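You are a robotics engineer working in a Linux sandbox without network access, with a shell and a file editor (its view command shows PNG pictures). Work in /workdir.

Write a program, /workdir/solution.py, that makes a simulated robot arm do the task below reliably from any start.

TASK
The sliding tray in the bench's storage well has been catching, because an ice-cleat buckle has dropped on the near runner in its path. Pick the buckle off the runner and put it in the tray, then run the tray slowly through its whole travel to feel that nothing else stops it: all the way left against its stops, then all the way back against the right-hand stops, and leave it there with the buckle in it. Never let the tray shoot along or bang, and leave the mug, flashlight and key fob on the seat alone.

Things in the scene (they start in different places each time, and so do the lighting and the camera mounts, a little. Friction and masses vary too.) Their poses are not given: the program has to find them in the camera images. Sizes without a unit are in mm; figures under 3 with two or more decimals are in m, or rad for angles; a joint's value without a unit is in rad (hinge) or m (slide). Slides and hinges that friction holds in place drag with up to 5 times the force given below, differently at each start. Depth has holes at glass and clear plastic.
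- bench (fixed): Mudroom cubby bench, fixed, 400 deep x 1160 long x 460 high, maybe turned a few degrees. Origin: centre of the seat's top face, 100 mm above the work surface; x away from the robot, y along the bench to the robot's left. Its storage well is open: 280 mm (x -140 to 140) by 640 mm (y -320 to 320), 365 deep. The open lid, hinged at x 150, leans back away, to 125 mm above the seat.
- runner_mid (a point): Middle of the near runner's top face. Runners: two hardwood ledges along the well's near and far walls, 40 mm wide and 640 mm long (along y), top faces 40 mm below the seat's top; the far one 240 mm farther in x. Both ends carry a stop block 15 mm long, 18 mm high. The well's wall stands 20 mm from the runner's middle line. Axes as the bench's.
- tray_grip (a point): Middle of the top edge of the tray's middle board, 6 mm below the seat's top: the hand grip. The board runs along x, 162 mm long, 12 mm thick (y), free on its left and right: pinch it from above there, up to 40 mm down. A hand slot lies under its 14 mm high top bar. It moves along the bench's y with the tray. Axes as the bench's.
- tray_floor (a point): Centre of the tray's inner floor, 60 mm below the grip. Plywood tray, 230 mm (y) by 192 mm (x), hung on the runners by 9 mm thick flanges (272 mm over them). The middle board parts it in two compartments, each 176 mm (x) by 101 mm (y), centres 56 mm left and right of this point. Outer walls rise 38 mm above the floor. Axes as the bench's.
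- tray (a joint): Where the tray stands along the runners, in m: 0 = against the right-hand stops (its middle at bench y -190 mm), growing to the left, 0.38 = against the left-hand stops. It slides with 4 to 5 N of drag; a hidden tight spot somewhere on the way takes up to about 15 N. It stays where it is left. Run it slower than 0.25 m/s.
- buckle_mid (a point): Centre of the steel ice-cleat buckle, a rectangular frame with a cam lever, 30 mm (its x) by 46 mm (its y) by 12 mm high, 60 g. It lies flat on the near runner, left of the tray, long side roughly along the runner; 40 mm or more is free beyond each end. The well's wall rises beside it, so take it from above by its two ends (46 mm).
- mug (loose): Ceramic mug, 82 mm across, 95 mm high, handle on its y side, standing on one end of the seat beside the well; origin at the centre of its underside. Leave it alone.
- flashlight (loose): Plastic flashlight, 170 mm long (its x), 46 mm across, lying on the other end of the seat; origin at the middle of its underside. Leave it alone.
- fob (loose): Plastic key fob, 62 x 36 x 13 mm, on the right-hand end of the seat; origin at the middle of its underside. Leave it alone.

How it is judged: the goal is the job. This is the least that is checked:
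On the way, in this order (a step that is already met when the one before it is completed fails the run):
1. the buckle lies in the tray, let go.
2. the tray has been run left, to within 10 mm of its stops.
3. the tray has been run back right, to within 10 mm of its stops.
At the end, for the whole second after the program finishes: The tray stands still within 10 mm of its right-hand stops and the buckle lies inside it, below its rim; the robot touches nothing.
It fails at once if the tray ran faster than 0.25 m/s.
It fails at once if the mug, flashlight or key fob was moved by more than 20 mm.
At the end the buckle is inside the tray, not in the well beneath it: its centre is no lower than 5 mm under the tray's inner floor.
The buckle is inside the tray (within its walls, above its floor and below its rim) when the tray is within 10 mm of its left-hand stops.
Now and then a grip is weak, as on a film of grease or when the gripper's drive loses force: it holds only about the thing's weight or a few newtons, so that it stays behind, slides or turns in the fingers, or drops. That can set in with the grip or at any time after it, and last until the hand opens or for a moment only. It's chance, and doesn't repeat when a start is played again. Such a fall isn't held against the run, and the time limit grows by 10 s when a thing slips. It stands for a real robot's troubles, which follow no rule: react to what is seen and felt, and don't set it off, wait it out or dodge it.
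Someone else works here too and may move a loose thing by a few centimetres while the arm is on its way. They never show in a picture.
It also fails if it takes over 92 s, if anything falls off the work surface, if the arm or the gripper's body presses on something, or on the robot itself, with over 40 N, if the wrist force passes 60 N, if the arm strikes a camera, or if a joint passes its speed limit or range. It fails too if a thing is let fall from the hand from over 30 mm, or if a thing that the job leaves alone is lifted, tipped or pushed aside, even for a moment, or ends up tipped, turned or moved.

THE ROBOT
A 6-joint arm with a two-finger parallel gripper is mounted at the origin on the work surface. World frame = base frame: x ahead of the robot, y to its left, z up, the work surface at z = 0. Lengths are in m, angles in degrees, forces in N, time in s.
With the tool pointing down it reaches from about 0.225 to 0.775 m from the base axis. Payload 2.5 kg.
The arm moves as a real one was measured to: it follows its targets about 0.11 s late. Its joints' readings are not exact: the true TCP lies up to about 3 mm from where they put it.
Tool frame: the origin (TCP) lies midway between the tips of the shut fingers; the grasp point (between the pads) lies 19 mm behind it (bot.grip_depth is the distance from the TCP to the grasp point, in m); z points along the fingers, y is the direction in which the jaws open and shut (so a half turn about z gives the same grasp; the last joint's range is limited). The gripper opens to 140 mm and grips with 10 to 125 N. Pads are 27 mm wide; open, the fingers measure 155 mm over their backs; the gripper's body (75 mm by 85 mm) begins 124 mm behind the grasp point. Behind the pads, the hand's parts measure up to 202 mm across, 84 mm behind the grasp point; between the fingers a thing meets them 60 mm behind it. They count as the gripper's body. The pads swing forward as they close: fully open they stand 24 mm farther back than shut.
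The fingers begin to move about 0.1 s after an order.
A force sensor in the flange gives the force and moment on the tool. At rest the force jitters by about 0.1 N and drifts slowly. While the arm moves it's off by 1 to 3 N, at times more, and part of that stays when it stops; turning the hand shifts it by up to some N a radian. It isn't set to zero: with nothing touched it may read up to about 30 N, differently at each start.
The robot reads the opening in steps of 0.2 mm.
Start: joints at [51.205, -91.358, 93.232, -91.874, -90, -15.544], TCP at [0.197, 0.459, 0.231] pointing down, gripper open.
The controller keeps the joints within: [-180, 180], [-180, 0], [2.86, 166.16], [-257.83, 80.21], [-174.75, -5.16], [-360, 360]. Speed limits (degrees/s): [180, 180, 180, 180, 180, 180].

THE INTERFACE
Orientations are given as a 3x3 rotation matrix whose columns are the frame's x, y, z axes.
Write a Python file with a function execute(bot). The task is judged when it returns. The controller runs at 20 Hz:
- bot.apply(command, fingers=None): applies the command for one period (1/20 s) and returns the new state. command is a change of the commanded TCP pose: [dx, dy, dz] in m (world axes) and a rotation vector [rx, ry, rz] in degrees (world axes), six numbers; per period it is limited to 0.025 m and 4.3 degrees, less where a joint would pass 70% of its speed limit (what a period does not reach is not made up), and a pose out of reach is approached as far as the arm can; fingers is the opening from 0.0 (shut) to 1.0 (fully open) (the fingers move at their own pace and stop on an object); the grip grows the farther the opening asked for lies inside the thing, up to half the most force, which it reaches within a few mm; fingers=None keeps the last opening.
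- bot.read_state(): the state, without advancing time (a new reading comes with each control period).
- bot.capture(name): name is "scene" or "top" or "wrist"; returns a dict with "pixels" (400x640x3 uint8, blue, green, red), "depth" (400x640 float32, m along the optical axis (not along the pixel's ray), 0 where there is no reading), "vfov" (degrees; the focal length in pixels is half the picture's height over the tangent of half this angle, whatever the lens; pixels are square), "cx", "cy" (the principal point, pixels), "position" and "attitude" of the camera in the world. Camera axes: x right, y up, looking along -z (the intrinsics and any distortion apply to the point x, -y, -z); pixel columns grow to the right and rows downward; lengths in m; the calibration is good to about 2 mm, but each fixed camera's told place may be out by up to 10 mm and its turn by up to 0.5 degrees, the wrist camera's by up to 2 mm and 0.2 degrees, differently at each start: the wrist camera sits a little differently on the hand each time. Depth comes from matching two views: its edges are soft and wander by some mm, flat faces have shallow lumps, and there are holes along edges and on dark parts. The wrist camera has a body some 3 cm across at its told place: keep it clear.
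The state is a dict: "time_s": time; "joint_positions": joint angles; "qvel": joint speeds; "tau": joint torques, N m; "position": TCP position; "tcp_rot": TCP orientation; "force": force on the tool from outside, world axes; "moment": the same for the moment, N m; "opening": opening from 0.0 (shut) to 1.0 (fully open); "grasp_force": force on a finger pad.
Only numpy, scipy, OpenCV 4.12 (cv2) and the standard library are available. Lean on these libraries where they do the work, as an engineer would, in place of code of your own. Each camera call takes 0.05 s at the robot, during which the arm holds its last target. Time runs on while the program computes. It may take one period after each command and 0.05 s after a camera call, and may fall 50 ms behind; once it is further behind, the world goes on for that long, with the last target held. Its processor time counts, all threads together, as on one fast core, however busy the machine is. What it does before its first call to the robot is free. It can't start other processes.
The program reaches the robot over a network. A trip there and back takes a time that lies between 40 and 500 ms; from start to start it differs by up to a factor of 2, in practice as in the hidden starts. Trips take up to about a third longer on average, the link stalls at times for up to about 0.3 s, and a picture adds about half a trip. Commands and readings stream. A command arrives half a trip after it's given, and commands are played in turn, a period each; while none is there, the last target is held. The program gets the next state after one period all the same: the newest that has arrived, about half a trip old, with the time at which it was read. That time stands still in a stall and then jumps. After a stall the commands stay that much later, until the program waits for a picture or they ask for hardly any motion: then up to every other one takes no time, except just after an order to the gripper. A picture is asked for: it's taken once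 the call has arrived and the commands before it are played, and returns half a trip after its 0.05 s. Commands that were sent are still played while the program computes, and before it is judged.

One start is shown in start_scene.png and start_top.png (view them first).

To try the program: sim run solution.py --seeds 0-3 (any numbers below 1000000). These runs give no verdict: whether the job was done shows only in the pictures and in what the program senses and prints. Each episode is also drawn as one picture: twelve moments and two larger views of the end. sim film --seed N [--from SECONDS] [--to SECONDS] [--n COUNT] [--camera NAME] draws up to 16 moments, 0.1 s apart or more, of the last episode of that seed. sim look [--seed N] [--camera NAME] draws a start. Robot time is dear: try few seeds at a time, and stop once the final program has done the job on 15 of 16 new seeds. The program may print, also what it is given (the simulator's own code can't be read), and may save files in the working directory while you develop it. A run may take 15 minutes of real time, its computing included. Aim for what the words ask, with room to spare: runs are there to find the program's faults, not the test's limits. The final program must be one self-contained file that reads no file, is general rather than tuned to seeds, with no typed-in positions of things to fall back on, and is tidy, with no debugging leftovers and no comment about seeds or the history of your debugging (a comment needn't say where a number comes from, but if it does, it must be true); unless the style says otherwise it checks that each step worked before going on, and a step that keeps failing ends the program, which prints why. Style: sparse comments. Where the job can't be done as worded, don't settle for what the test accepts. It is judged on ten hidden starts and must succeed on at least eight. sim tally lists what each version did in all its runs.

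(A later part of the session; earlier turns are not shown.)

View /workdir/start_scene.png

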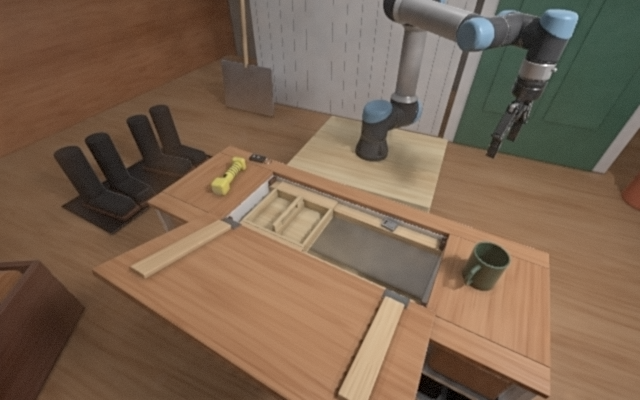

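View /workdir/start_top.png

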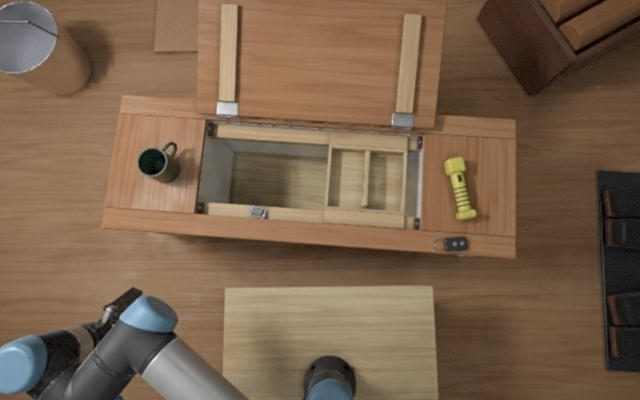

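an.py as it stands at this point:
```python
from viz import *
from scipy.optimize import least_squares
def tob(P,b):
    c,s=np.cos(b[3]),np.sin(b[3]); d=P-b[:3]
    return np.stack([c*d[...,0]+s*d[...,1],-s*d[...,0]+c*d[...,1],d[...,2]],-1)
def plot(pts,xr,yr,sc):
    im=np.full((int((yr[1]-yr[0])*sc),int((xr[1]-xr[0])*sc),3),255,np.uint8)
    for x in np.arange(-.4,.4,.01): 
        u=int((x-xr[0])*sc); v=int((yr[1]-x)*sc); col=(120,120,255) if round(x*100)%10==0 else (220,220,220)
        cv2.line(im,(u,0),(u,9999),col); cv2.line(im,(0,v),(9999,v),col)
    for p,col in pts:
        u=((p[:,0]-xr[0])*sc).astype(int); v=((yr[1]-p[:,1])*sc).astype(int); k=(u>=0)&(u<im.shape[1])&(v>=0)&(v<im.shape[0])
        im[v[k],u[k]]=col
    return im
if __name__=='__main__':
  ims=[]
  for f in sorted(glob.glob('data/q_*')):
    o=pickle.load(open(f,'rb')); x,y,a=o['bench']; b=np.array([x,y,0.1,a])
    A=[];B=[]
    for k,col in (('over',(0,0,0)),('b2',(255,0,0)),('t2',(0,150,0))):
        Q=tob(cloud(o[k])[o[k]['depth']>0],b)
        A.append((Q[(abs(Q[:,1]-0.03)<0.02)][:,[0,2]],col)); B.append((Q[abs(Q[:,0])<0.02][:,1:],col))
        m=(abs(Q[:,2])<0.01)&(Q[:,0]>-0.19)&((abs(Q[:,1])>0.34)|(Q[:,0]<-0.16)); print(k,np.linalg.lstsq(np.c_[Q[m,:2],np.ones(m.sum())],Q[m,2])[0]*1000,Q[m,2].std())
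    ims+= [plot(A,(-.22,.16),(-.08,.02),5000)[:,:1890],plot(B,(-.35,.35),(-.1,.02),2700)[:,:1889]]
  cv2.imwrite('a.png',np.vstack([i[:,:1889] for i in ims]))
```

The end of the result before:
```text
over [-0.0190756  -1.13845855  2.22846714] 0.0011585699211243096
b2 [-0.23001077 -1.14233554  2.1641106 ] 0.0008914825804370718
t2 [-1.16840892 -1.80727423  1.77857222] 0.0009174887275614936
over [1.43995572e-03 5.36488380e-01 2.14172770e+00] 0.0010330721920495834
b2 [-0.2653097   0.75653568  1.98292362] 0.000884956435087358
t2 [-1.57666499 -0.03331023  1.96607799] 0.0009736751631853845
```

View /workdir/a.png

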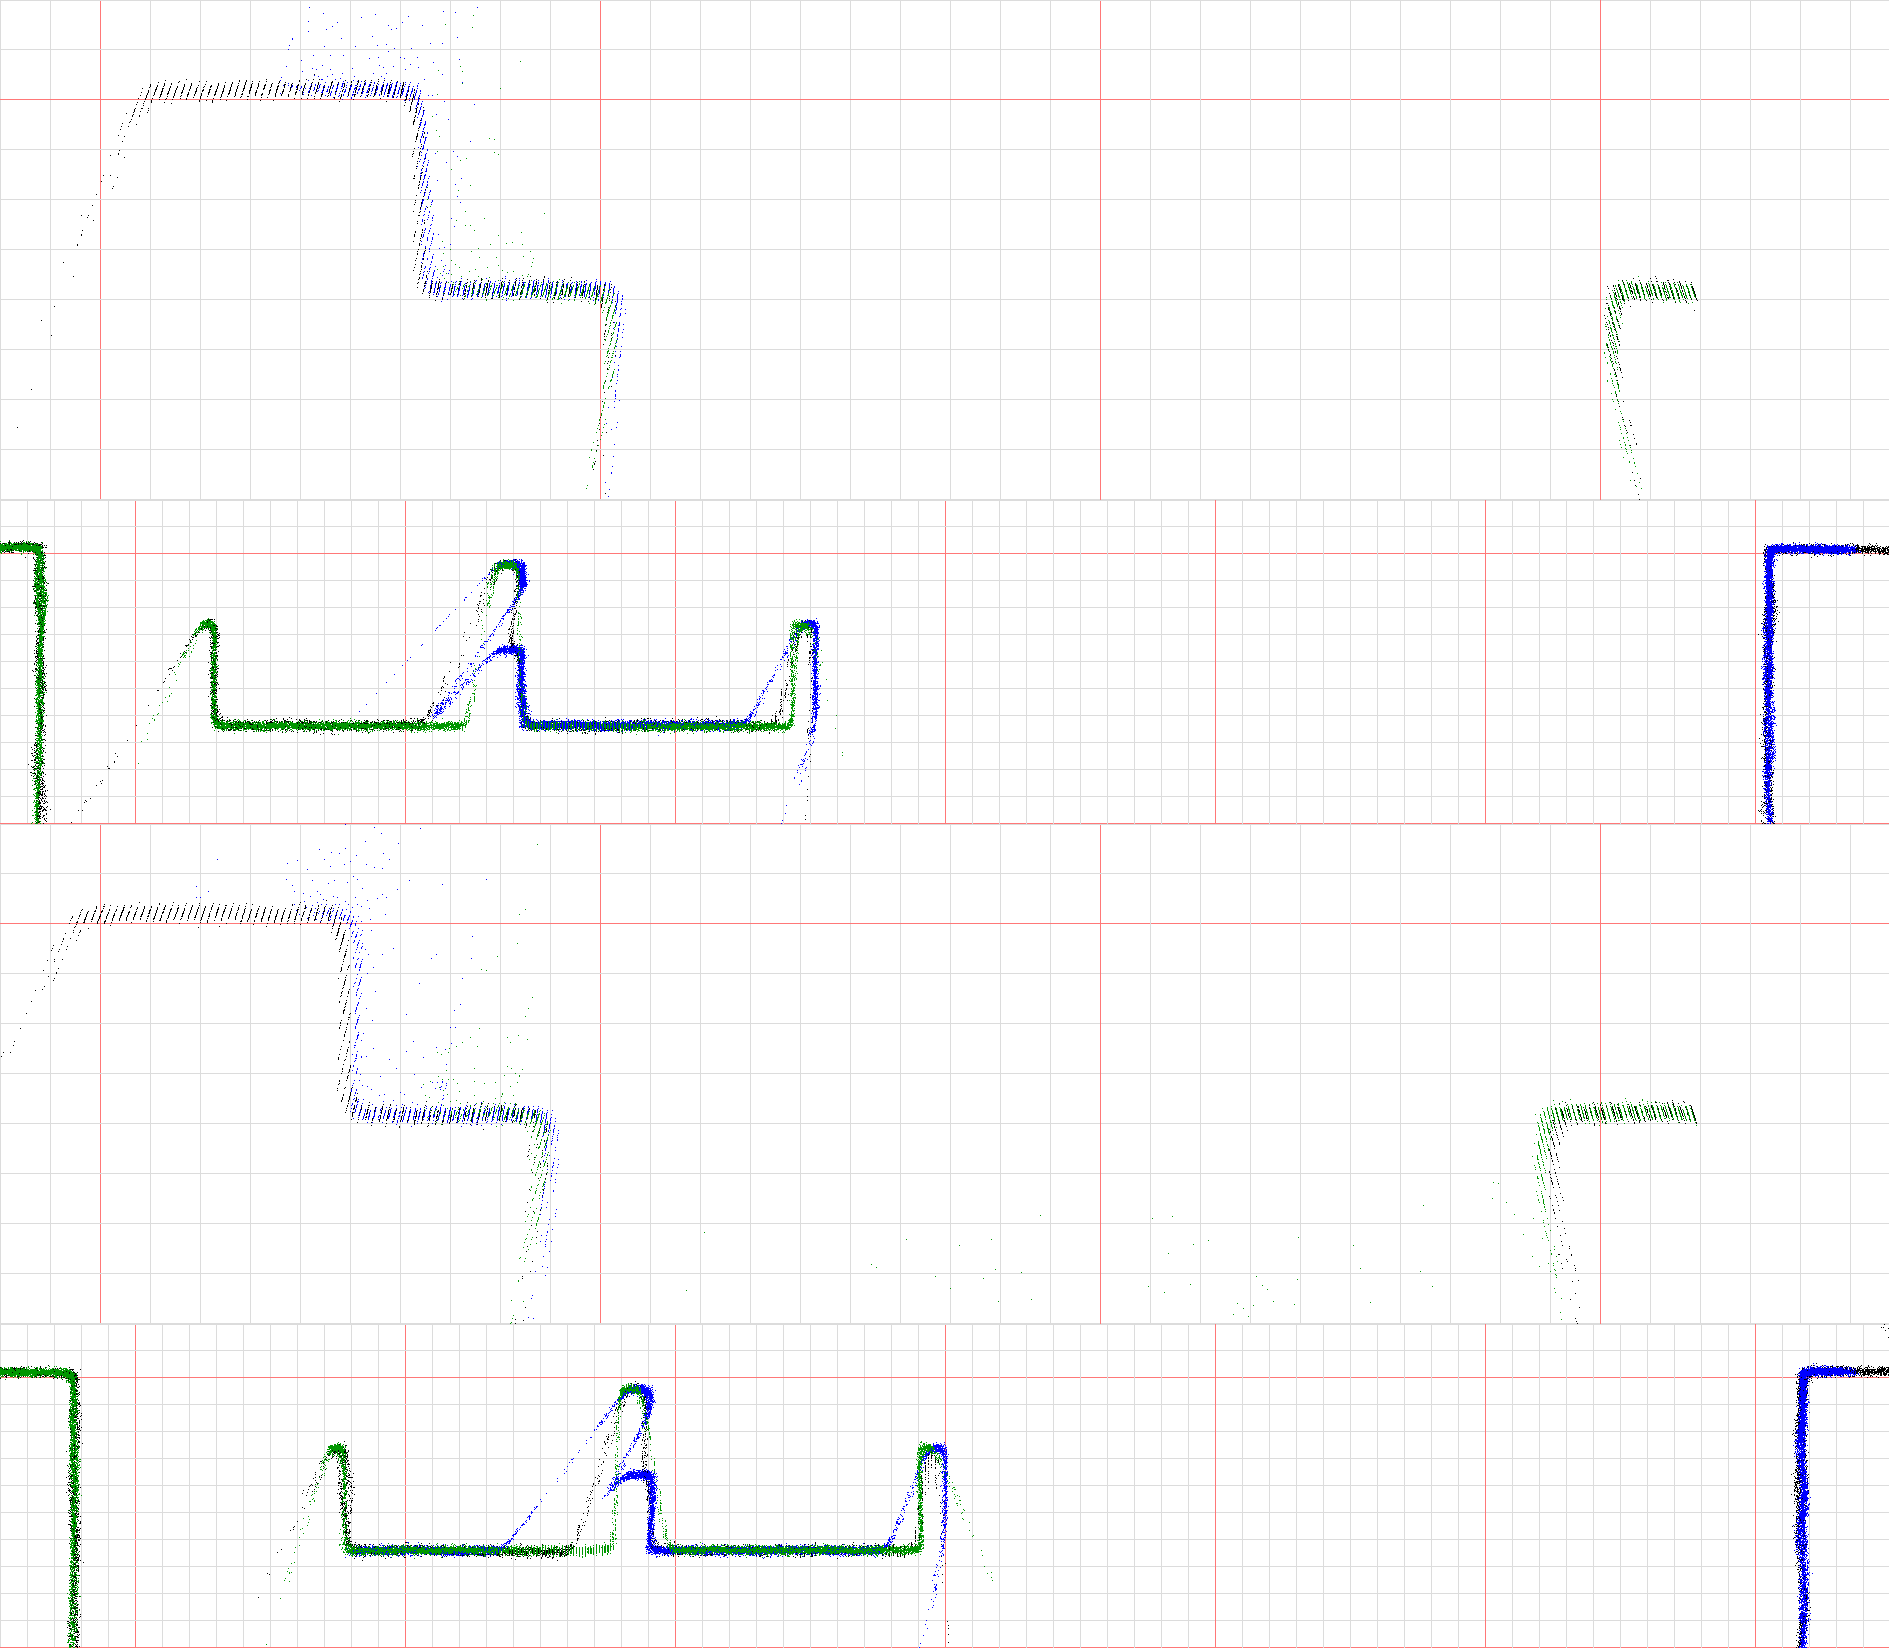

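```bash
cd /workdir; cat > an2.py <<'E'
from an import *
rows=[]
for f,(u,v) in zip(sorted(glob.glob('data/q_*')),[(280,195),(220,210)]):
    o=pickle.load(open(f,'rb'))
    r=[]
    for k in ('b1',):
        for im in (o[k]['pixels'],hm(o[k],0.055,0.08)):
            r.append(cv2.resize(im[v-45:v+45,u-60:u+60],None,fx=5,fy=5,interpolation=0))
    rows.append(np.hstack(r))
cv2.imwrite('a.png',np.vstack(rows))
ims=[]
for f in sorted(glob.glob('data/q_*')):
    o=pickle.load(open(f,'rb'));A=[];B=[]
    for k,col in (('b1',(0,0,0)),('b2',(255,0,0)),('t2',(0,150,0)),('t3',(0,0,255))):
        s=o[k]['s']; Q=(cloud(o[k])[o[k]['depth']>0]-s['position'])@s['tcp_rot']; Q=Q[Q[:,2]<0.01]; Q[:,2]*=-1
        print(k,s['opening']*140)
        A.append((Q[:,1:],col)); 
        if k=='t3':B.append((Q[:,[0,2]],col))
    ims.append(np.hstack([plot(A,(-.11,.11),(-.01,.13),5000),plot(B,(-.05,.05),(-.01,.13),5000)]))
cv2.imwrite('b.png',np.vstack(ims))
E
python3 an2.py
```

View /workdir/a.png

View /workdir/b.png

```text
b1 139.938
b2 77.024
t2 46.147999999999996
t3 0.0
b1 139.938
b2 77.024
t2 46.147999999999996
t3 0.0
```

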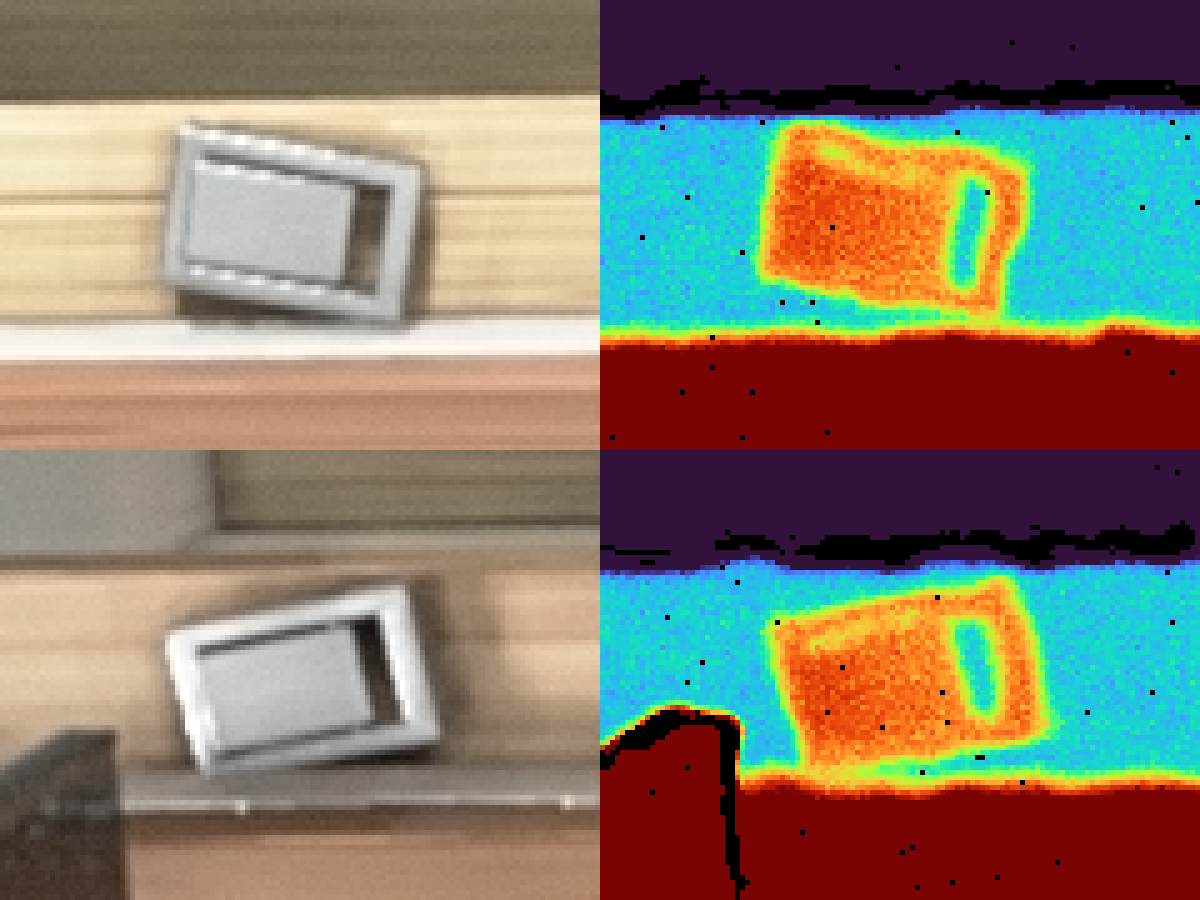

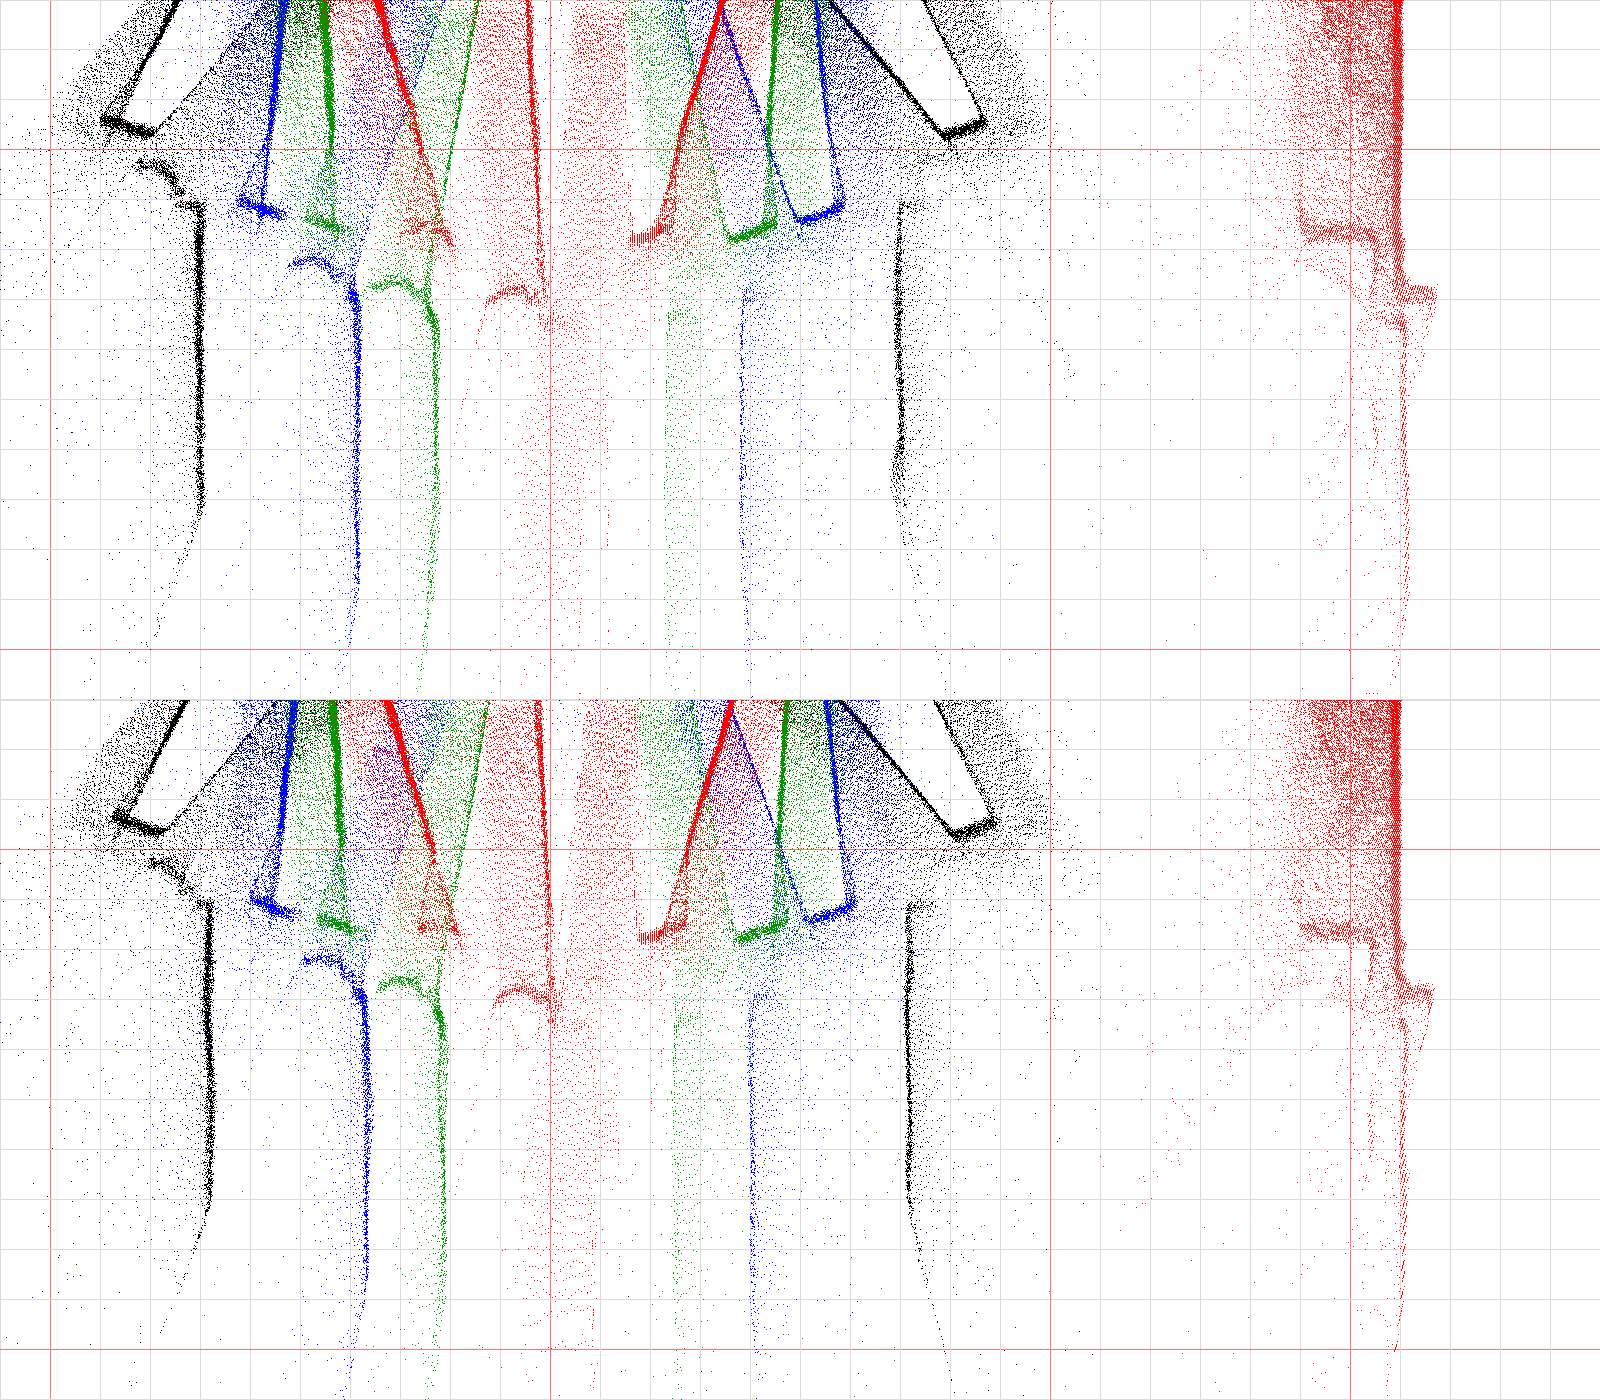

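```bash
cd /workdir; cat > solution.py <<'E'
"""Put the buckle from the runner into the tray, then run the tray to both of its stops.

Lengths are in m, angles in rad, forces in N. Unless named world, positions are in the bench's frame.
"""
from dataclasses import dataclass
from itertools import product

import cv2
import numpy as np
from scipy.optimize import least_squares

DT = 0.05
MAX_GAP, PAD_WIDTH, PAD_THICKNESS = 0.140, 0.027, 0.0075

SEAT_HEIGHT = 0.100
WELL_X, WELL_Y, RUNNER_X = 0.140, 0.320, 0.100
RUNNER_Z, STOP_Z, FLANGE_Z, RIM_Z, FLOOR_Z, BOARD_Z = -0.040, -0.022, -0.031, -0.028, -0.066, -0.006
TRAY_END, TRAY_INNER_X, TRAY_INNER_Y, COMPARTMENT_Y = 0.190, 0.088, 0.107, 0.056
BOARD_THICKNESS, BUCKLE_HEIGHT = 0.012, 0.012

CELL = 0.001
GRID_MIN = np.array([-0.200, -0.380])
GRID_X, GRID_Y = np.meshgrid(np.arange(401) * CELL + GRID_MIN[0], np.arange(761) * CELL + GRID_MIN[1],
                             indexing="ij")

CLEAR_Z = 0.040
TIP_CLEARANCE = 0.0025
RUN_SPEED, CREEP_SPEED = 0.055, 0.0025
MAX_PUSH = 45.0
ATTEMPTS = 4


class Failed(Exception):
    pass


def rot_z(angle):
    c, s = np.cos(angle), np.sin(angle)
    return np.array([[c, -s, 0.0], [s, c, 0.0], [0.0, 0.0, 1.0]])


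def wrap(angle, period):
    return (angle + period / 2) % period - period / 2


def tip_setback(gap):
    """How far the swinging pads' tips stand behind the TCP."""
    return 0.1 * (1.0 - np.sqrt(1.0 - (gap / 0.2 - 0.05) ** 2))


@dataclass
class Frame:
    origin: np.ndarray
    yaw: float

    def local(self, world):
        return (world - self.origin) @ rot_z(self.yaw)

    def world(self, local):
        return self.origin + rot_z(self.yaw) @ local


@dataclass
class Buckle:
    xy: np.ndarray
    yaw: float
    width: float
    length: float
    top: float


@dataclass
class Grasp:
    xy: np.ndarray
    yaw: float
    span: float
    gap: float
    z: float


# Perception

def point_cloud(shot):
    depth = np.where(shot["depth"] > 0, shot["depth"], np.nan)
    rows, cols = depth.shape
    focal = rows / 2 / np.tan(np.radians(shot["vfov"]) / 2)
    right = (np.arange(cols) - shot["cx"]) / focal
    up = (shot["cy"] - np.arange(rows))[:, None] / focal
    points = np.stack([right * depth, up * depth, -depth], axis=-1)
    return points @ shot["attitude"].T + shot["position"], (depth / focal) ** 2


def largest_blob(mask):
    count, labels, stats, _ = cv2.connectedComponentsWithStats(mask.astype(np.uint8))
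    if count < 2:
        return np.zeros(mask.shape, bool)
    return labels == 1 + np.argmax(stats[1:, cv2.CC_STAT_AREA])


def rough_bench(shot):
    points, _ = point_cloud(shot)
    seat = (np.abs(points[..., 2] - SEAT_HEIGHT) < 0.028).astype(np.uint8)
    seat = largest_blob(cv2.morphologyEx(seat, cv2.MORPH_OPEN, np.ones((3, 3))))
    if seat.sum() < 2000:
        return None
    (x, y), size, angle = cv2.minAreaRect(points[seat][:, :2].astype(np.float32))
    if not np.allclose(sorted(size), [0.40, 1.16], atol=0.08):
        return None
    return Frame(np.array([x, y, SEAT_HEIGHT]), wrap(np.radians(angle), np.pi / 2))


def fit_bench(points):
    """The bench's frame within the points' frame, from the seat, the well's walls and the runners' edges."""
    x, y, z = points.T
    seat = (np.abs(z) < 0.012) & (np.abs(y) > WELL_Y + 0.035) & (np.abs(x) < 0.12)
    if seat.sum() < 200:
        return None
    height = np.median(z[seat])
    wall = np.abs(z - height + 0.016) < 0.008
    ledge = np.abs(z - height + 0.048) < 0.004
    faces = [(wall & (np.abs(x) < 0.07), 1, WELL_Y), (wall & (np.abs(x) < 0.07), 1, -WELL_Y),
             (wall & (np.abs(y) < 0.27), 0, -WELL_X), (ledge & (y > 0.06) & (y < 0.27), 0, -RUNNER_X)]
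    faces = [(points[mask], axis, place) for mask, axis, place in faces]

    def errors(pose, groups):
        frame = Frame(np.array([pose[0], pose[1], height]), pose[2])
        return [frame.local(p)[:, axis] - place for p, axis, place in groups]

    pose = np.zeros(3)
    for gate in (0.032, 0.010, 0.004):
        near = [(p[np.abs(e) < gate], axis, place) for (p, axis, place), e in zip(faces, errors(pose, faces))]
        if min(len(p) for p, _, _ in near[:3]) < 40:
            return None
        pose = least_squares(lambda q: np.concatenate(errors(q, near)), pose, loss="soft_l1", f_scale=0.001).x
    return Frame(np.array([pose[0], pose[1], height]), pose[2])


def find_tray(points):
    x, y, z = points.T
    board = y[(np.abs(z - BOARD_Z) < 0.003) & (np.abs(x) < 0.075) & (np.abs(y) < TRAY_END + 0.03)]
    if len(board) < 60:
        return None
    board = board[np.abs(board - np.median(board)) < BOARD_THICKNESS]
    return float(np.mean(np.percentile(board, [10, 90]))) if len(board) >= 50 else None


def relief(tray):
    """Height map of the bench and the empty tray; the open well counts as level with the runners."""
    x, y, along = np.abs(GRID_X), np.abs(GRID_Y), np.abs(GRID_Y - tray)
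    height = np.zeros(x.shape, np.float32)
    well = (x < WELL_X) & (y < WELL_Y)
    height[well] = RUNNER_Z
    height[well & (x > RUNNER_X) & (y > WELL_Y - 0.015)] = STOP_Z
    height[well & (along < 0.115)] = FLANGE_Z
    height[(x < 0.096) & (along < 0.115)] = RIM_Z
    height[(x < TRAY_INNER_X) & (along < TRAY_INNER_Y)] = FLOOR_Z
    height[(x < TRAY_INNER_X) & (along < BOARD_THICKNESS / 2)] = BOARD_Z
    return height


def cells(xy):
    index = np.rint((xy - GRID_MIN) / CELL).astype(int)
    return tuple(np.clip(index, 0, np.array(GRID_X.shape) - 1).T)


def grown(height, cell_count):
    return cv2.dilate(height, cv2.getStructuringElement(cv2.MORPH_ELLIPSE, (2 * cell_count + 1,) * 2))


def find_buckle(points, areas, tray):
    """The buckle is whatever stands proud of the known shape of the well."""
    inside = (np.abs(points[:, 0]) < WELL_X) & (np.abs(points[:, 1]) < WELL_Y) & (points[:, 2] < 0.005)
    points, areas = points[inside], areas[inside]
    proud = points[:, 2] - grown(relief(tray), 3)[cells(points[:, :2])] > 0.005
    points, areas = points[proud], areas[proud]
    index = cells(points[:, :2])
    cover = np.zeros(GRID_X.shape, np.float32)
    np.add.at(cover, index, areas / CELL ** 2)
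    solid = (cv2.GaussianBlur(cover, (0, 0), 1.2) > 0.5).astype(np.uint8)
    solid = cv2.morphologyEx(solid, cv2.MORPH_CLOSE, np.ones((3, 3)))
    blob = largest_blob(cv2.morphologyEx(solid, cv2.MORPH_OPEN, np.ones((3, 3))))
    if blob.sum() < 300:
        return None
    centre, (width, length), angle = cv2.minAreaRect(np.c_[GRID_X[blob], GRID_Y[blob]].astype(np.float32))
    if width > length:
        width, length, angle = length, width, angle + 90
    if width < 0.009 or length > 0.065:
        return None
    top = np.percentile(points[blob[index], 2], 85)
    return Buckle(np.array(centre), wrap(np.radians(angle), np.pi), width, length, top)


def in_tray(buckle, tray):
    offset = np.abs(buckle.xy - [0.0, tray])
    return offset[0] < TRAY_INNER_X and offset[1] < TRAY_INNER_Y and buckle.top < RIM_Z


def plan_grasp(buckle, tray):
    """A pinch from above with both pads clear of the bench and tray, by the buckle's ends if possible."""
    obstacles = grown(relief(tray), 5)
    options = []
    ways = [(buckle.yaw, buckle.length, 0.0), (wrap(buckle.yaw + np.pi / 2, np.pi), buckle.width, 0.02)]
    for (yaw, span, penalty), slack, shift in product(ways, (0.024, 0.016, 0.008), np.arange(-10, 11) * 0.001):
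        axes = rot_z(yaw)[:2, :2]
        xy = buckle.xy + shift * axes[:, 0]
        reach = np.linspace(span / 2, (span + slack) / 2 + PAD_THICKNESS, 5)
        swept = np.array(list(product(np.linspace(-PAD_WIDTH / 2, PAD_WIDTH / 2, 5), np.r_[reach, -reach])))
        ground = max(obstacles[cells(xy + swept @ axes.T)].max(), buckle.top - 0.014)
        bite = buckle.top - ground - TIP_CLEARANCE
        if bite > 0.003:
            cost = penalty + abs(shift) - 0.4 * slack - 3 * bite
            options.append((cost, Grasp(xy, yaw, span, span + slack, ground + TIP_CLEARANCE - tip_setback(span))))
    return min(options, key=lambda option: option[0])[1] if options else None


# Motion

class Arm:
    """The downward-pointing hand, commanded and read in a chosen frame."""

    def __init__(self, bot):
        self.bot = bot
        self.state = bot.read_state()
        self.frame = Frame(np.zeros(3), 0.0)
        self.world_target = self.state["position"].copy()
        self.world_yaw = np.arctan2(self.state["tcp_rot"][1, 0], self.state["tcp_rot"][0, 0])
        self.gap_order = MAX_GAP
        self.force_zero = self.state["force"].copy()
        self.camera_offset = 0.0
        self.stale = 0

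    @property
    def target(self):
        return self.frame.local(self.world_target)

    @property
    def position(self):
        return self.frame.local(self.state["position"])

    @property
    def force(self):
        return (self.state["force"] - self.force_zero) @ rot_z(self.frame.yaw)

    @property
    def gap(self):
        return self.state["opening"] * MAX_GAP

    def step(self, shift=(0.0, 0.0, 0.0), turn=0.0):
        shift = rot_z(self.frame.yaw) @ shift
        self.world_target += shift
        self.world_yaw += turn
        state = self.bot.apply(np.r_[shift, 0.0, 0.0, np.degrees(turn)], self.gap_order / MAX_GAP)
        self.stale = self.stale + 1 if state["time_s"] <= self.state["time_s"] else 0
        self.state = state

    def wait(self, seconds, until=lambda: False):
        for _ in range(round(seconds / DT)):
            self.step()
            if until():
                return True
        return False

    def settle(self):
        self.wait(1.5, lambda: np.linalg.norm(self.position - self.target) < 0.0004
                  and np.abs(self.state["qvel"]).max() < 0.4)

    def tare(self):
        self.settle()
        readings = []
        for _ in range(3):
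            self.step()
            readings.append(self.state["force"])
        self.force_zero = np.mean(readings, axis=0)

    def move(self, goal, speed, yaw=None, stop=lambda: False):
        """Smooth straight move; False if stop() cut it short."""
        shift = np.asarray(goal) - self.target
        turn = 0.0 if yaw is None else self.frame.yaw + yaw - self.world_yaw
        cruise = max(np.linalg.norm(shift) / speed, abs(turn) / 0.9)
        ramp = np.hanning(7 if speed < 0.15 else 13)[1:-1]
        profile = np.convolve(np.ones(max(1, int(np.ceil(cruise / DT)))), ramp)
        for share in profile / profile.sum():
            self.step(share * shift, share * turn)
            if stop():
                return False
        return True

    def lower(self, z, speed):
        """Go down to z; on a touch, back off at once and return False."""
        def touched():
            return np.linalg.norm(self.force) > 6.0

        if self.move(np.r_[self.target[:2], z], speed, stop=touched) and not self.wait(
                1.5, lambda: touched() or abs(self.position[2] - z) < 0.0003) or touched():
            pass
        if not touched():
            return True
        self.step([0.0, 0.0, min(self.position[2] + 0.001 - self.target[2], 0.02)])
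        self.settle()
        return False

    def rise(self, z=CLEAR_Z):
        self.move(np.r_[self.target[:2], max(z, self.target[2])], 0.12)

    def set_gap(self, gap, rate=0.15):
        count = max(1, int(np.ceil(abs(gap - self.gap_order) / rate / DT)))
        for self.gap_order in np.linspace(self.gap_order, gap, count + 1)[1:]:
            self.step()

    def open(self, gap, rate=0.15):
        self.set_gap(gap, rate)
        if not self.wait(2.5, lambda: abs(self.gap - gap) < 0.002):
            raise Failed("the fingers do not open")

    def pinch(self, span, squeeze):
        """Close gently on a thing about span wide; False if the fingers met nothing."""
        self.set_gap(span - squeeze, 0.04)
        self.wait(1.2, lambda: self.state["grasp_force"] > 10.0)
        self.wait(0.25)
        return self.gap > self.gap_order + 0.0015

    def look(self):
        """Wrist camera points and the area each covers, without the hand itself."""
        self.settle()
        points, areas = point_cloud(self.bot.capture("wrist"))
        rotation = self.state["tcp_rot"]
        x, y, z = np.moveaxis((points - self.state["position"]) @ rotation, -1, 0)
        tip, half_gap = -tip_setback(self.gap), self.gap / 2
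        pads = (np.abs(x) < 0.016) & (z < tip + 0.001) & (np.abs(np.abs(y) - half_gap - 0.004) < 0.009)
        if self.gap > 0.13:
            faces = pads & (z < tip - 0.01) & (z > tip - 0.055) & (np.abs(x) < 0.009)
            left, right = y[faces & (y < 0)], y[faces & (y > 0)]
            if min(len(left), len(right)) > 100:
                self.camera_offset = (np.median(left) + np.median(right)) / 2
        hand = pads | ((np.abs(x) < 0.045) & (z < -0.06) & (np.abs(y) < 0.11))
        keep = np.isfinite(areas) & (cv2.dilate(hand.astype(np.uint8), np.ones((7, 7))) == 0)
        return self.frame.local(points[keep] - self.camera_offset * rotation[:, 1]), areas[keep]


# The job

class Job:
    def __init__(self, bot):
        self.arm = Arm(bot)
        self.tray = None

    def say(self, text):
        print(f"{self.arm.state['time_s']:5.1f} s  {text}")

    def locate_bench(self):
        arm = self.arm
        for _ in range(ATTEMPTS):
            bench = rough_bench(arm.bot.capture("top"))
            if bench:
                break
        else:
            raise Failed("the top camera does not show the bench")
        arm.frame = bench
        for attempt in range(ATTEMPTS):
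            arm.move([-0.09, 0.0, 0.20 + 0.02 * attempt], 0.35, yaw=0.0)
            fit = fit_bench(arm.look()[0])
            if fit:
                arm.frame = Frame(bench.world(fit.origin), bench.yaw + fit.yaw)
                return
        raise Failed("the well's walls cannot be made out")

    def observe(self):
        """Update the tray's place and return the buckle, if it is in view."""
        points, areas = self.arm.look()
        tray = find_tray(points)
        if tray is not None:
            self.tray = tray
        return None if self.tray is None else find_buckle(points, areas, self.tray)

    def search(self):
        buckle = self.observe()
        for view in ([-0.09, 0.0, 0.16], [-0.11, 0.15, 0.10], [-0.08, -0.15, 0.10]):
            if buckle:
                break
            self.arm.rise()
            self.arm.move(view, 0.25, yaw=0.0)
            buckle = self.observe()
        if not buckle:
            raise Failed("no buckle on the runners or the tray; if it fell into the well it is out of reach")
        return buckle

    def line_up(self, buckle):
        """Bring the open fingers just over the buckle, looking again until it is still where they go."""
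        arm = self.arm
        grasp = plan_grasp(buckle, self.tray)
        for height in (CLEAR_Z + 0.02, None, None, None):
            if not grasp:
                return None
            if np.linalg.norm(grasp.xy - arm.target[:2]) > 0.004 or arm.target[2] > CLEAR_Z:
                arm.rise(0.015)
                arm.gap_order = grasp.gap
                arm.move(np.r_[grasp.xy, height or 0.015], 0.2, yaw=grasp.yaw)
            if height is None:
                arm.open(grasp.gap)
                arm.move(np.r_[grasp.xy, arm.target[2]], 0.05, yaw=grasp.yaw)
                arm.tare()
                if not arm.lower(buckle.top + 0.010, 0.05):
                    return None
            buckle = self.observe()
            if not buckle:
                return None
            aimed, grasp = grasp, plan_grasp(buckle, self.tray)
            if (height is None and grasp and np.linalg.norm(grasp.xy - aimed.xy) < 0.004
                    and abs(grasp.yaw - aimed.yaw) < 0.12):
                return grasp
        return None

    def transfer(self, buckle):
        """One try at moving the buckle into the tray; returns what happened."""
        arm = self.arm
        grasp = self.line_up(buckle)
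        if not grasp:
            return "found no clear way to the buckle"
        # Across the runner the first aim stays: it was checked against the wall on the way down.
        arm.move([arm.target[0], grasp.xy[1], arm.target[2]], 0.03)
        if not arm.lower(grasp.z, 0.015):
            return "touched something on the way down to the buckle"
        if not arm.pinch(grasp.span, 0.008):
            return "missed the buckle"
        held = arm.gap

        def lost():
            return arm.gap < min(held - 0.002, arm.gap_order + 0.001)

        # Stay low over the runner and the flange, never over the open well.
        x, y, _ = arm.target
        z = max(grasp.z + 0.012, RIM_Z + 0.012)
        bay = self.tray + np.copysign(COMPARTMENT_Y + 0.002, y - self.tray)
        for goal, speed, yaw in (([x, y, z], 0.05, None), ([x, bay, z], 0.12, None),
                                 ([-0.05, bay, z], 0.10, None), ([0.02, bay, z], 0.10, 0.0)):
            if not arm.move(goal, speed, yaw, stop=lost):
                return "the buckle slipped from the fingers"
        arm.tare()
        rest = FLOOR_Z + TIP_CLEARANCE + 0.0015 - tip_setback(held)
        if arm.lower(rest + 0.016, 0.05):
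            arm.lower(rest, 0.008)
        return "the buckle slipped from the fingers" if lost() else "set the buckle down"

    def stow_buckle(self):
        arm = self.arm
        for attempt in range(ATTEMPTS + 1):
            buckle = self.search()
            if in_tray(buckle, self.tray):
                self.say("the buckle lies in the tray")
                return
            if attempt < ATTEMPTS:
                self.say(self.transfer(buckle))
                arm.open(max(arm.gap + 0.012, arm.gap_order) if arm.gap > arm.gap_order + 0.0015
                         else arm.gap_order + 0.006, 0.06)
                arm.rise()
        raise Failed("the buckle could not be put in the tray")

    def grip_tray(self):
        arm = self.arm
        arm.gap_order = BOARD_THICKNESS + 0.028
        for _ in range(ATTEMPTS):
            arm.move([0.0, self.tray, 0.02], 0.15, yaw=0.0)
            self.observe()
            if abs(self.tray - arm.target[1]) < 0.005:
                break
        else:
            return False
        arm.move([0.0, self.tray, 0.02], 0.05)
        arm.tare()
        if not arm.lower(BOARD_Z - 0.028, 0.05):
            return False
        arm.tare()
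        return arm.pinch(BOARD_THICKNESS, 0.010)

    def release_tray(self):
        self.arm.open(BOARD_THICKNESS + 0.028, 0.05)
        self.arm.rise(0.02)

    def slide(self, side):
        """Run the held tray against its left (+1) or right (-1) stops; returns a complaint or None."""
        arm = self.arm
        held = arm.gap
        speed, drags = 0.0, []
        while True:
            push = -side * arm.force[1]
            if abs(arm.gap - held) > 0.003:
                return "the grip on the tray gave way"
            if push > MAX_PUSH:
                arm.step([0.0, arm.position[1] - arm.target[1], 0.0])
                return "something stops the tray"
            to_go = TRAY_END - side * arm.target[1]
            read_to_go = TRAY_END - side * arm.position[1]
            if read_to_go > 0.004 or not drags:
                drags.append(push)
            elif push > max(np.median(drags[-12:]), 4.0) + 7.0:
                break
            if read_to_go < -0.008:
                return "felt no stops where they should be"
            wanted = np.clip(1.5 * (to_go - 0.004), CREEP_SPEED, RUN_SPEED)
            speed = min(wanted, speed + 0.08 * DT)
            if arm.stale > 1 and to_go < 0.02:
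                speed = 0.0
            # Give way across the runners so that small errors of direction build no force.
            strain = arm.force - np.clip(arm.force, -4.0, 4.0)
            arm.step([2e-6 * strain[0], side * speed * DT, 2e-6 * strain[2]])
        arm.step([0.0, arm.position[1] - arm.target[1], 0.0])
        arm.wait(0.5)
        self.say(f"felt the stops at y = {arm.position[1] * 1000:.1f} mm; drag {np.median(drags):.0f} N, "
                 f"at most {max(drags):.0f} N")
        return None

    def run_tray(self):
        holding = False
        for side, name in ((1, "left"), (-1, "right")):
            for _ in range(ATTEMPTS):
                holding = holding or self.grip_tray()
                trouble = self.slide(side) if holding else "could not pinch the tray's board"
                if trouble or side < 0:
                    self.release_tray()
                    holding = False
                buckle = self.observe()
                if not trouble and abs(self.tray - side * TRAY_END) < 0.006:
                    break
                self.say(trouble or f"the tray is short of its {name} stops")
                if holding:
                    self.release_tray()
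                    holding = False
            else:
                raise Failed(f"the tray could not be run to its {name} stops")
            self.say(f"the tray stands at its {name} stops, seen at y = {self.tray * 1000:.1f} mm")
        if not in_tray(buckle or self.search(), self.tray):
            raise Failed("the buckle is no longer in the tray")


def execute(bot):
    job = Job(bot)
    try:
        job.locate_bench()
        job.stow_buckle()
        job.run_tray()
        job.say("done")
    except Failed as reason:
        job.say(f"giving up: {reason}")
    job.arm.rise(0.08)
    job.arm.settle()
E
cat > off.py <<'E'
import pickle,glob,time,numpy as np, solution as S
class Bot:
    def __init__(s,c): s.c=c
    def read_state(s): return s.c['s']
    def capture(s,n): return s.c
    def apply(s,*a): return s.c['s']
for f in sorted(glob.glob('data/q_*')):
    o=pickle.load(open(f,'rb')); b=S.rough_bench(o['top']); print(b)
    for k in ('over','b1','b2','t1','t2','t3'):
        a=S.Arm(Bot(o[k])); a.frame=b
        if k!='over': a.camera_offset=off
        t=time.time();P,A=a.look(); t1=time.time()
        if k=='over':
            fit=S.fit_bench(P); off=a.camera_offset; print(fit,off,time.time()-t1); b=a.frame=S.Frame(b.world(fit.origin),b.yaw+fit.yaw); P,A=a.look()
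        t2=time.time();tr=S.find_tray(P); bk=S.find_buckle(P,A,tr); t3=time.time()
        print(k,round(tr,4),bk and (bk.xy.round(4),np.degrees(bk.yaw).round(1),round(bk.width,4),round(bk.length,4),round(bk.top,4)), bk and S.plan_grasp(bk,tr),np.round([t1-t,t3-t2,time.time()-t3],3))
E
OMP_NUM_THREADS=1 python3 off.py
```

```text
Frame(origin=array([0.59423769, 0.06903553, 0.1       ]), yaw=np.float64(0.08581691234076472))
Frame(origin=array([ 0.00335113, -0.01535796,  0.00245458]), yaw=np.float64(0.013105885838060535)) -0.00019470710729906776 0.03147482872009277
over -0.1464 (array([-0.1188,  0.1436]), np.float64(-10.8), 0.0317, 0.048, np.float64(-0.0277)) Grasp(xy=array([-0.11295062,  0.14244297]), yaw=np.float64(-0.1882215732024406), span=0.048041027039289474, gap=0.07204102703928947, z=np.float64(-0.03932556084029332)) [0.057 0.041 0.019]
b1 -0.1446 (array([-0.1168,  0.1439]), np.float64(-10.5), 0.0319, 0.0474, np.float64(-0.0273)) Grasp(xy=array([-0.11290442,  0.14314897]), yaw=np.float64(-0.1831112333866871), span=0.047379620373249054, gap=0.07137962037324905, z=np.float64(-0.03926206723293836)) [0.039 0.028 0.018]
b2 -0.1446 (array([-0.1172,  0.1444]), np.float64(-9.9), 0.033, 0.049, np.float64(-0.0273)) Grasp(xy=array([-0.11329586,  0.14370364]), yaw=np.float64(-0.172190941336817), span=0.04900357499718666, gap=0.07300357499718665, z=np.float64(-0.03942002894162672)) [0.047 0.026 0.019]
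t1 -0.1476 (array([-0.1179,  0.1411]), np.float64(-8.1), 0.0314, 0.046, np.float64(-0.0273)) Grasp(xy=array([-0.11488016,  0.14062575]), yaw=np.float64(-0.14189721762105734), span=0.04596194624900818, gap=0.06996194624900817, z=np.float64(-0.03912985694203416)) [0.046 0.032 0.021]
t2 -0.1476 (array([-0.118 ,  0.1403]), np.float64(-6.9), 0.0324, 0.0468, np.float64(-0.0277)) Grasp(xy=array([-0.1149802 ,  0.13998245]), yaw=np.float64(-0.12062388683350456), span=0.04683898389339447, gap=0.07083898389339446, z=np.float64(-0.039211024240703815)) [0.047 0.03  0.019]
t3 -0.1477 (array([-0.1179,  0.1405]), np.float64(-10.1), 0.031, 0.0482, np.float64(-0.0279)) Grasp(xy=array([-0.11298515,  0.13964022]), yaw=np.float64(-0.17670926044224622), span=0.048236966133117676, gap=0.07223696613311767, z=np.float64(-0.03934459238522534)) [0.036 0.03  0.019]
Frame(origin=array([ 0.61536926, -0.02451545,  0.1       ]), yaw=np.float64(-0.10544120545896218))
Frame(origin=array([-0.01151967, -0.00344776,  0.0020098 ]), yaw=np.float64(0.019046828382745122)) 0.0018850864407557802 0.02688002586364746
over -0.1119 (array([-0.119,  0.185]), np.float64(10.3), 0.0338, 0.0477, np.float64(-0.0269)) Grasp(xy=array([-0.1130888 ,  0.18602931]), yaw=np.float64(0.17985387112314077), span=0.04767296835780144, gap=0.07167296835780143, z=np.float64(-0.03929008551673335)) [0.058 0.028 0.023]
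b1 -0.1107 (array([-0.1185,  0.1895]), np.float64(9.1), 0.0322, 0.0581, np.float64(-0.0269)) Grasp(xy=array([-0.11260111,  0.19048382]), yaw=np.float64(0.15865562483357132), span=0.05810101702809334, gap=0.08210101702809333, z=np.float64(-0.04043520991559716)) [0.04  0.019 0.012]
b2 -0.1106 (array([-0.1171,  0.185 ]), np.float64(9.0), 0.0314, 0.0494, np.float64(-0.0265)) Grasp(xy=array([-0.11409268,  0.18546251]), yaw=np.float64(0.15776904186192708), span=0.04937900975346565, gap=0.07337900975346565, z=np.float64(-0.03945754064695717)) [0.037 0.028 0.018]
t1 -0.1139 (array([-0.1182,  0.1813]), np.float64(8.1), 0.0311, 0.0457, np.float64(-0.0267)) Grasp(xy=array([-0.1142302 ,  0.18189569]), yaw=np.float64(0.14189680150213668), span=0.04567909613251686, gap=0.06967909613251685, z=np.float64(-0.0391041110378307)) [0.034 0.02  0.012]
t2 -0.114 (array([-0.1185,  0.181 ]), np.float64(0.0), 0.035, 0.042, np.float64(-0.0271)) Grasp(xy=array([-0.11849999,  0.18099998]), yaw=np.float64(0.0), span=0.04200000315904617, gap=0.06600000315904617, z=np.float64(-0.038788296586823326)) [0.031 0.03  0.021]
t3 -0.114 (array([-0.1186,  0.1811]), np.float64(3.2), 0.0339, 0.0437, np.float64(-0.027)) Grasp(xy=array([-0.11856156,  0.18110768]), yaw=np.float64(0.055498641769894386), span=0.043654914945364, gap=0.06765491494536399, z=np.float64(-0.038925981538413104)) [0.05  0.029 0.022]
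```

```bash
cd /workdir; python3 - <<'E'
import re
s=open('solution.py').read()
a=s.index("        if self.move(np.r_[self.target[:2], z], speed, stop=touched) and not"); b=s.index("        if not touched():\n            return True")
s=s[:a]+"""        if self.move(np.r_[self.target[:2], z], speed, stop=touched):
            self.wait(1.5, lambda: touched() or abs(self.position[2] - z) < 0.0005)
"""+s[b:]
a=s.index("        grasp = plan_grasp(buckle, self.tray)\n        for height"); b=s.index("    def transfer")
s=s[:a]+"""        grasp = plan_grasp(buckle, self.tray)
        for _ in range(3):
            if not grasp:
                break
            arm.rise(0.015)
            arm.gap_order = grasp.gap
            arm.move(np.r_[grasp.xy, 0.015], 0.2, yaw=grasp.yaw)
            arm.tare()
            if not arm.lower(buckle.top + 0.010 - tip_setback(grasp.gap), 0.05):
                break
            buckle = self.observe()
            aimed, grasp = grasp, buckle and plan_grasp(buckle, self.tray)
            if grasp and np.linalg.norm(grasp.xy - aimed.xy) < 0.006 and abs(grasp.yaw - aimed.yaw) < 0.15:
                arm.gap_order = grasp.gap
                arm.move(np.r_[grasp.xy, arm.target[2]], 0.03, yaw=grasp.yaw)
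                return grasp
        return None

"""+s[b:]
s=s.replace("""        # Across the runner the first aim stays: it was checked against the wall on the way down.
        arm.move([arm.target[0], grasp.xy[1], arm.target[2]], 0.03)
""","")
s=s.replace("np.ones((7, 7))) == 0","np.ones((11, 11))) == 0")
open('solution.py','w').write(s)
E
cat > tail.py <<'E'

_execute = execute
def execute(bot):
    import pickle
    log={'steps':[],'shots':[],'buckles':[]}
    class W:
        grip_depth=bot.grip_depth
        def read_state(s): return bot.read_state()
        def apply(s,c,f=None):
            st=bot.apply(c,f); a=jobs[0].arm
            log['steps'].append((st,a.world_target.copy(),f,a.force_zero.copy())); return st
        def capture(s,n):
            c=bot.capture(n); log['shots'].append((n,dict(c,s=jobs[0].arm.state))); return c
    jobs=[]; oi=Job.__init__
    def init(s,b): jobs.append(s); oi(s,b)
    Job.__init__=init
    oo=Job.observe
    def obs(s):
        b=oo(s); s.say('   obs tray %s %s'%(s.tray and round(s.tray*1000,1), b and ((b.xy*1000).round(1),np.degrees(b.yaw).round(1),np.round([b.width*1000,b.length*1000,b.top*1000],1)))); return b
    Job.observe=obs
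    try: _execute(W())
    finally:
        f=jobs[0].arm.frame; log['frame']=(f.origin,f.yaw); log['off']=jobs[0].arm.camera_offset
        name='data/r_%d.pkl'%(f.origin[0]*1e5); print(name); pickle.dump(log,open(name,'wb'))
E
cat > plot.py <<'E'
import sys,pickle,numpy as np,cv2, solution as S
def panel(t,series,lo,hi,step,title,t0,t1,W=1800,H=260):
    im=np.full((H,W,3),255,np.uint8); X=lambda t:((t-t0)/(t1-t0)*W); Y=lambda v:(hi-v)/(hi-lo)*H
    for v in np.arange(np.ceil(lo/step)*step,hi,step): cv2.line(im,(0,int(Y(v))),(W,int(Y(v))),(220,220,220)); cv2.putText(im,'%g'%v,(0,int(Y(v))),0,.4,(0,0,0))
    for x in np.arange(np.ceil(t0),t1,2 if t1-t0>20 else .5): cv2.line(im,(int(X(x)),0),(int(X(x)),H),(220,220,220)); cv2.putText(im,'%g'%x,(int(X(x)),H-3),0,.4,(0,0,0))
    for v,c in zip(series,[(0,0,255),(0,160,0),(255,0,0),(0,0,0)]): cv2.polylines(im,[np.c_[X(t),Y(v)].astype(np.int32)],False,c,1,cv2.LINE_AA)
    cv2.putText(im,title,(50,15),0,.5,(0,0,0)); return im
o=pickle.load(open(sys.argv[1],'rb')); F=S.Frame(*o['frame']); st=o['steps']
t=np.array([s[0]['time_s'] for s in st]); t0,t1=(float(sys.argv[2]),float(sys.argv[3])) if len(sys.argv)>2 else (0,t[-1])
P=np.array([F.local(s[0]['position']) for s in st])*1000; f=np.array([(s[0]['force']-s[3])@S.rot_z(F.yaw) for s in st])
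g=np.array([[s[0]['opening']*140,s[2]*140,s[0]['grasp_force']] for s in st])
cv2.imwrite('a.png',np.vstack([panel(t,P.T,-220,220,50,'pos',t0,t1),panel(t,f.T,-40,40,10,'force',t0,t1,H=400),panel(t,g.T,0,90,10,'gap, order, grip',t0,t1)]))
E
cat solution.py tail.py > dev.py; sim run dev.py --seeds 0-1
```

```text
seed 0: ran (80.09 s)
  peaks (forces smoothed over 0.04 s; joint_speed as a share of its limit): {'wrist_N': 25.05, 'joint_speed': 0.26}
  printed:
      3.4 s     obs tray -111.7 (array([-119.6,  184.3]), np.float64(12.8), array([ 33.7,  45.7, -26.6]))
      7.7 s     obs tray -111.7 (array([-117.5,  185.2]), np.float64(13.0), array([ 33.4,  47.7, -27. ]))
     12.1 s  the buckle slipped from the fingers
     13.8 s     obs tray -111.7 (array([-117.8,  185.5]), np.float64(14.5), array([ 33.6,  47.1, -26.9]))
     17.0 s     obs tray -111.7 (array([-118.2,  185.6]), np.float64(12.5), array([ 31.7,  47.6, -27. ]))
     21.2 s  the buckle slipped from the fingers
     23.0 s     obs tray -111.7 (array([-118. ,  186.8]), np.float64(12.8), array([ 33.3,  46.4, -26.8]))
     26.5 s     obs tray -111.7 (array([-118. ,  186.6]), np.float64(13.0), array([ 31.4,  47.5, -26.9]))
     39.5 s  set the buckle down
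     41.6 s     obs tray -112.9 (array([ 12.3, -53.7]), np.float64(-1.8), array([ 32.3,  47.1, -52.9]))
     41.6 s  the buckle lies in the tray
     43.3 s     obs tray -114.1 (array([ 12., -54.]), np.float64(0.0), array([ 32.,  48., -53.]))
     59.5 s  felt the stops at y = 190.0 mm; drag 12 N, at most 24 N
     61.0 s     obs tray 189.8 (array([ 14.5, 250.5]), np.float64(0.0), array([ 31. ,  47. , -52.9]))
     61.0 s  the tray stands at its left stops, seen at y = 189.8 mm
     74.7 s  felt the stops at y = -190.8 mm; drag 13 N, at most 24 N
     77.0 s     obs tray -191.1 (array([  11.5, -131. ]), np.float64(0.0), array([ 31. ,  48. , -53.1]))
     77.0 s  the tray stands at its right stops, seen at y = -191.1 mm
     77.0 s  done
    data/r_60352.pkl
seed 1: ran (57.8 s)
  peaks (forces smoothed over 0.04 s; joint_speed as a share of its limit): {'wrist_N': 23.52, 'joint_speed': 0.25}
  printed:
      2.9 s     obs tray -145.9 (array([-118.2,  143.7]), np.float64(-6.5), array([ 32.6,  49.4, -27.7]))
      6.8 s     obs tray -145.9 (array([-116.3,  144.9]), np.float64(-11.3), array([ 31.6,  46.7, -27.5]))
     18.7 s  set the buckle down
     20.8 s     obs tray -147.3 (array([ 16. , -87.5]), np.float64(0.0), array([ 32. ,  49. , -53.4]))
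     20.8 s  the buckle lies in the tray
     22.2 s     obs tray -148.5 (array([ 15., -88.]), np.float64(0.0), array([ 32. ,  46. , -53.4]))
     38.4 s  felt the stops at y = 190.7 mm; drag 10 N, at most 20 N
     39.9 s     obs tray 190.3 (array([ 17., 251.]), np.float64(0.0), array([ 32. ,  46. , -53.5]))
     39.9 s  the tray stands at its left stops, seen at y = 190.3 mm
     52.9 s  felt the stops at y = -190.1 mm; drag 9 N, at most 21 N
     55.0 s     obs tray -190.4 (array([  14.5, -130. ]), np.float64(0.0), array([ 31. ,  46. , -53.5]))
     55.0 s  the tray stands at its right stops, seen at y = -190.4 mm
     55.0 s  done
    data/r_59863.pkl
seed 0 drawn, picture: /workdir/pics/film_7_0.png
seed 1 drawn, picture: /workdir/pics/film_7_1.png
2 run
```

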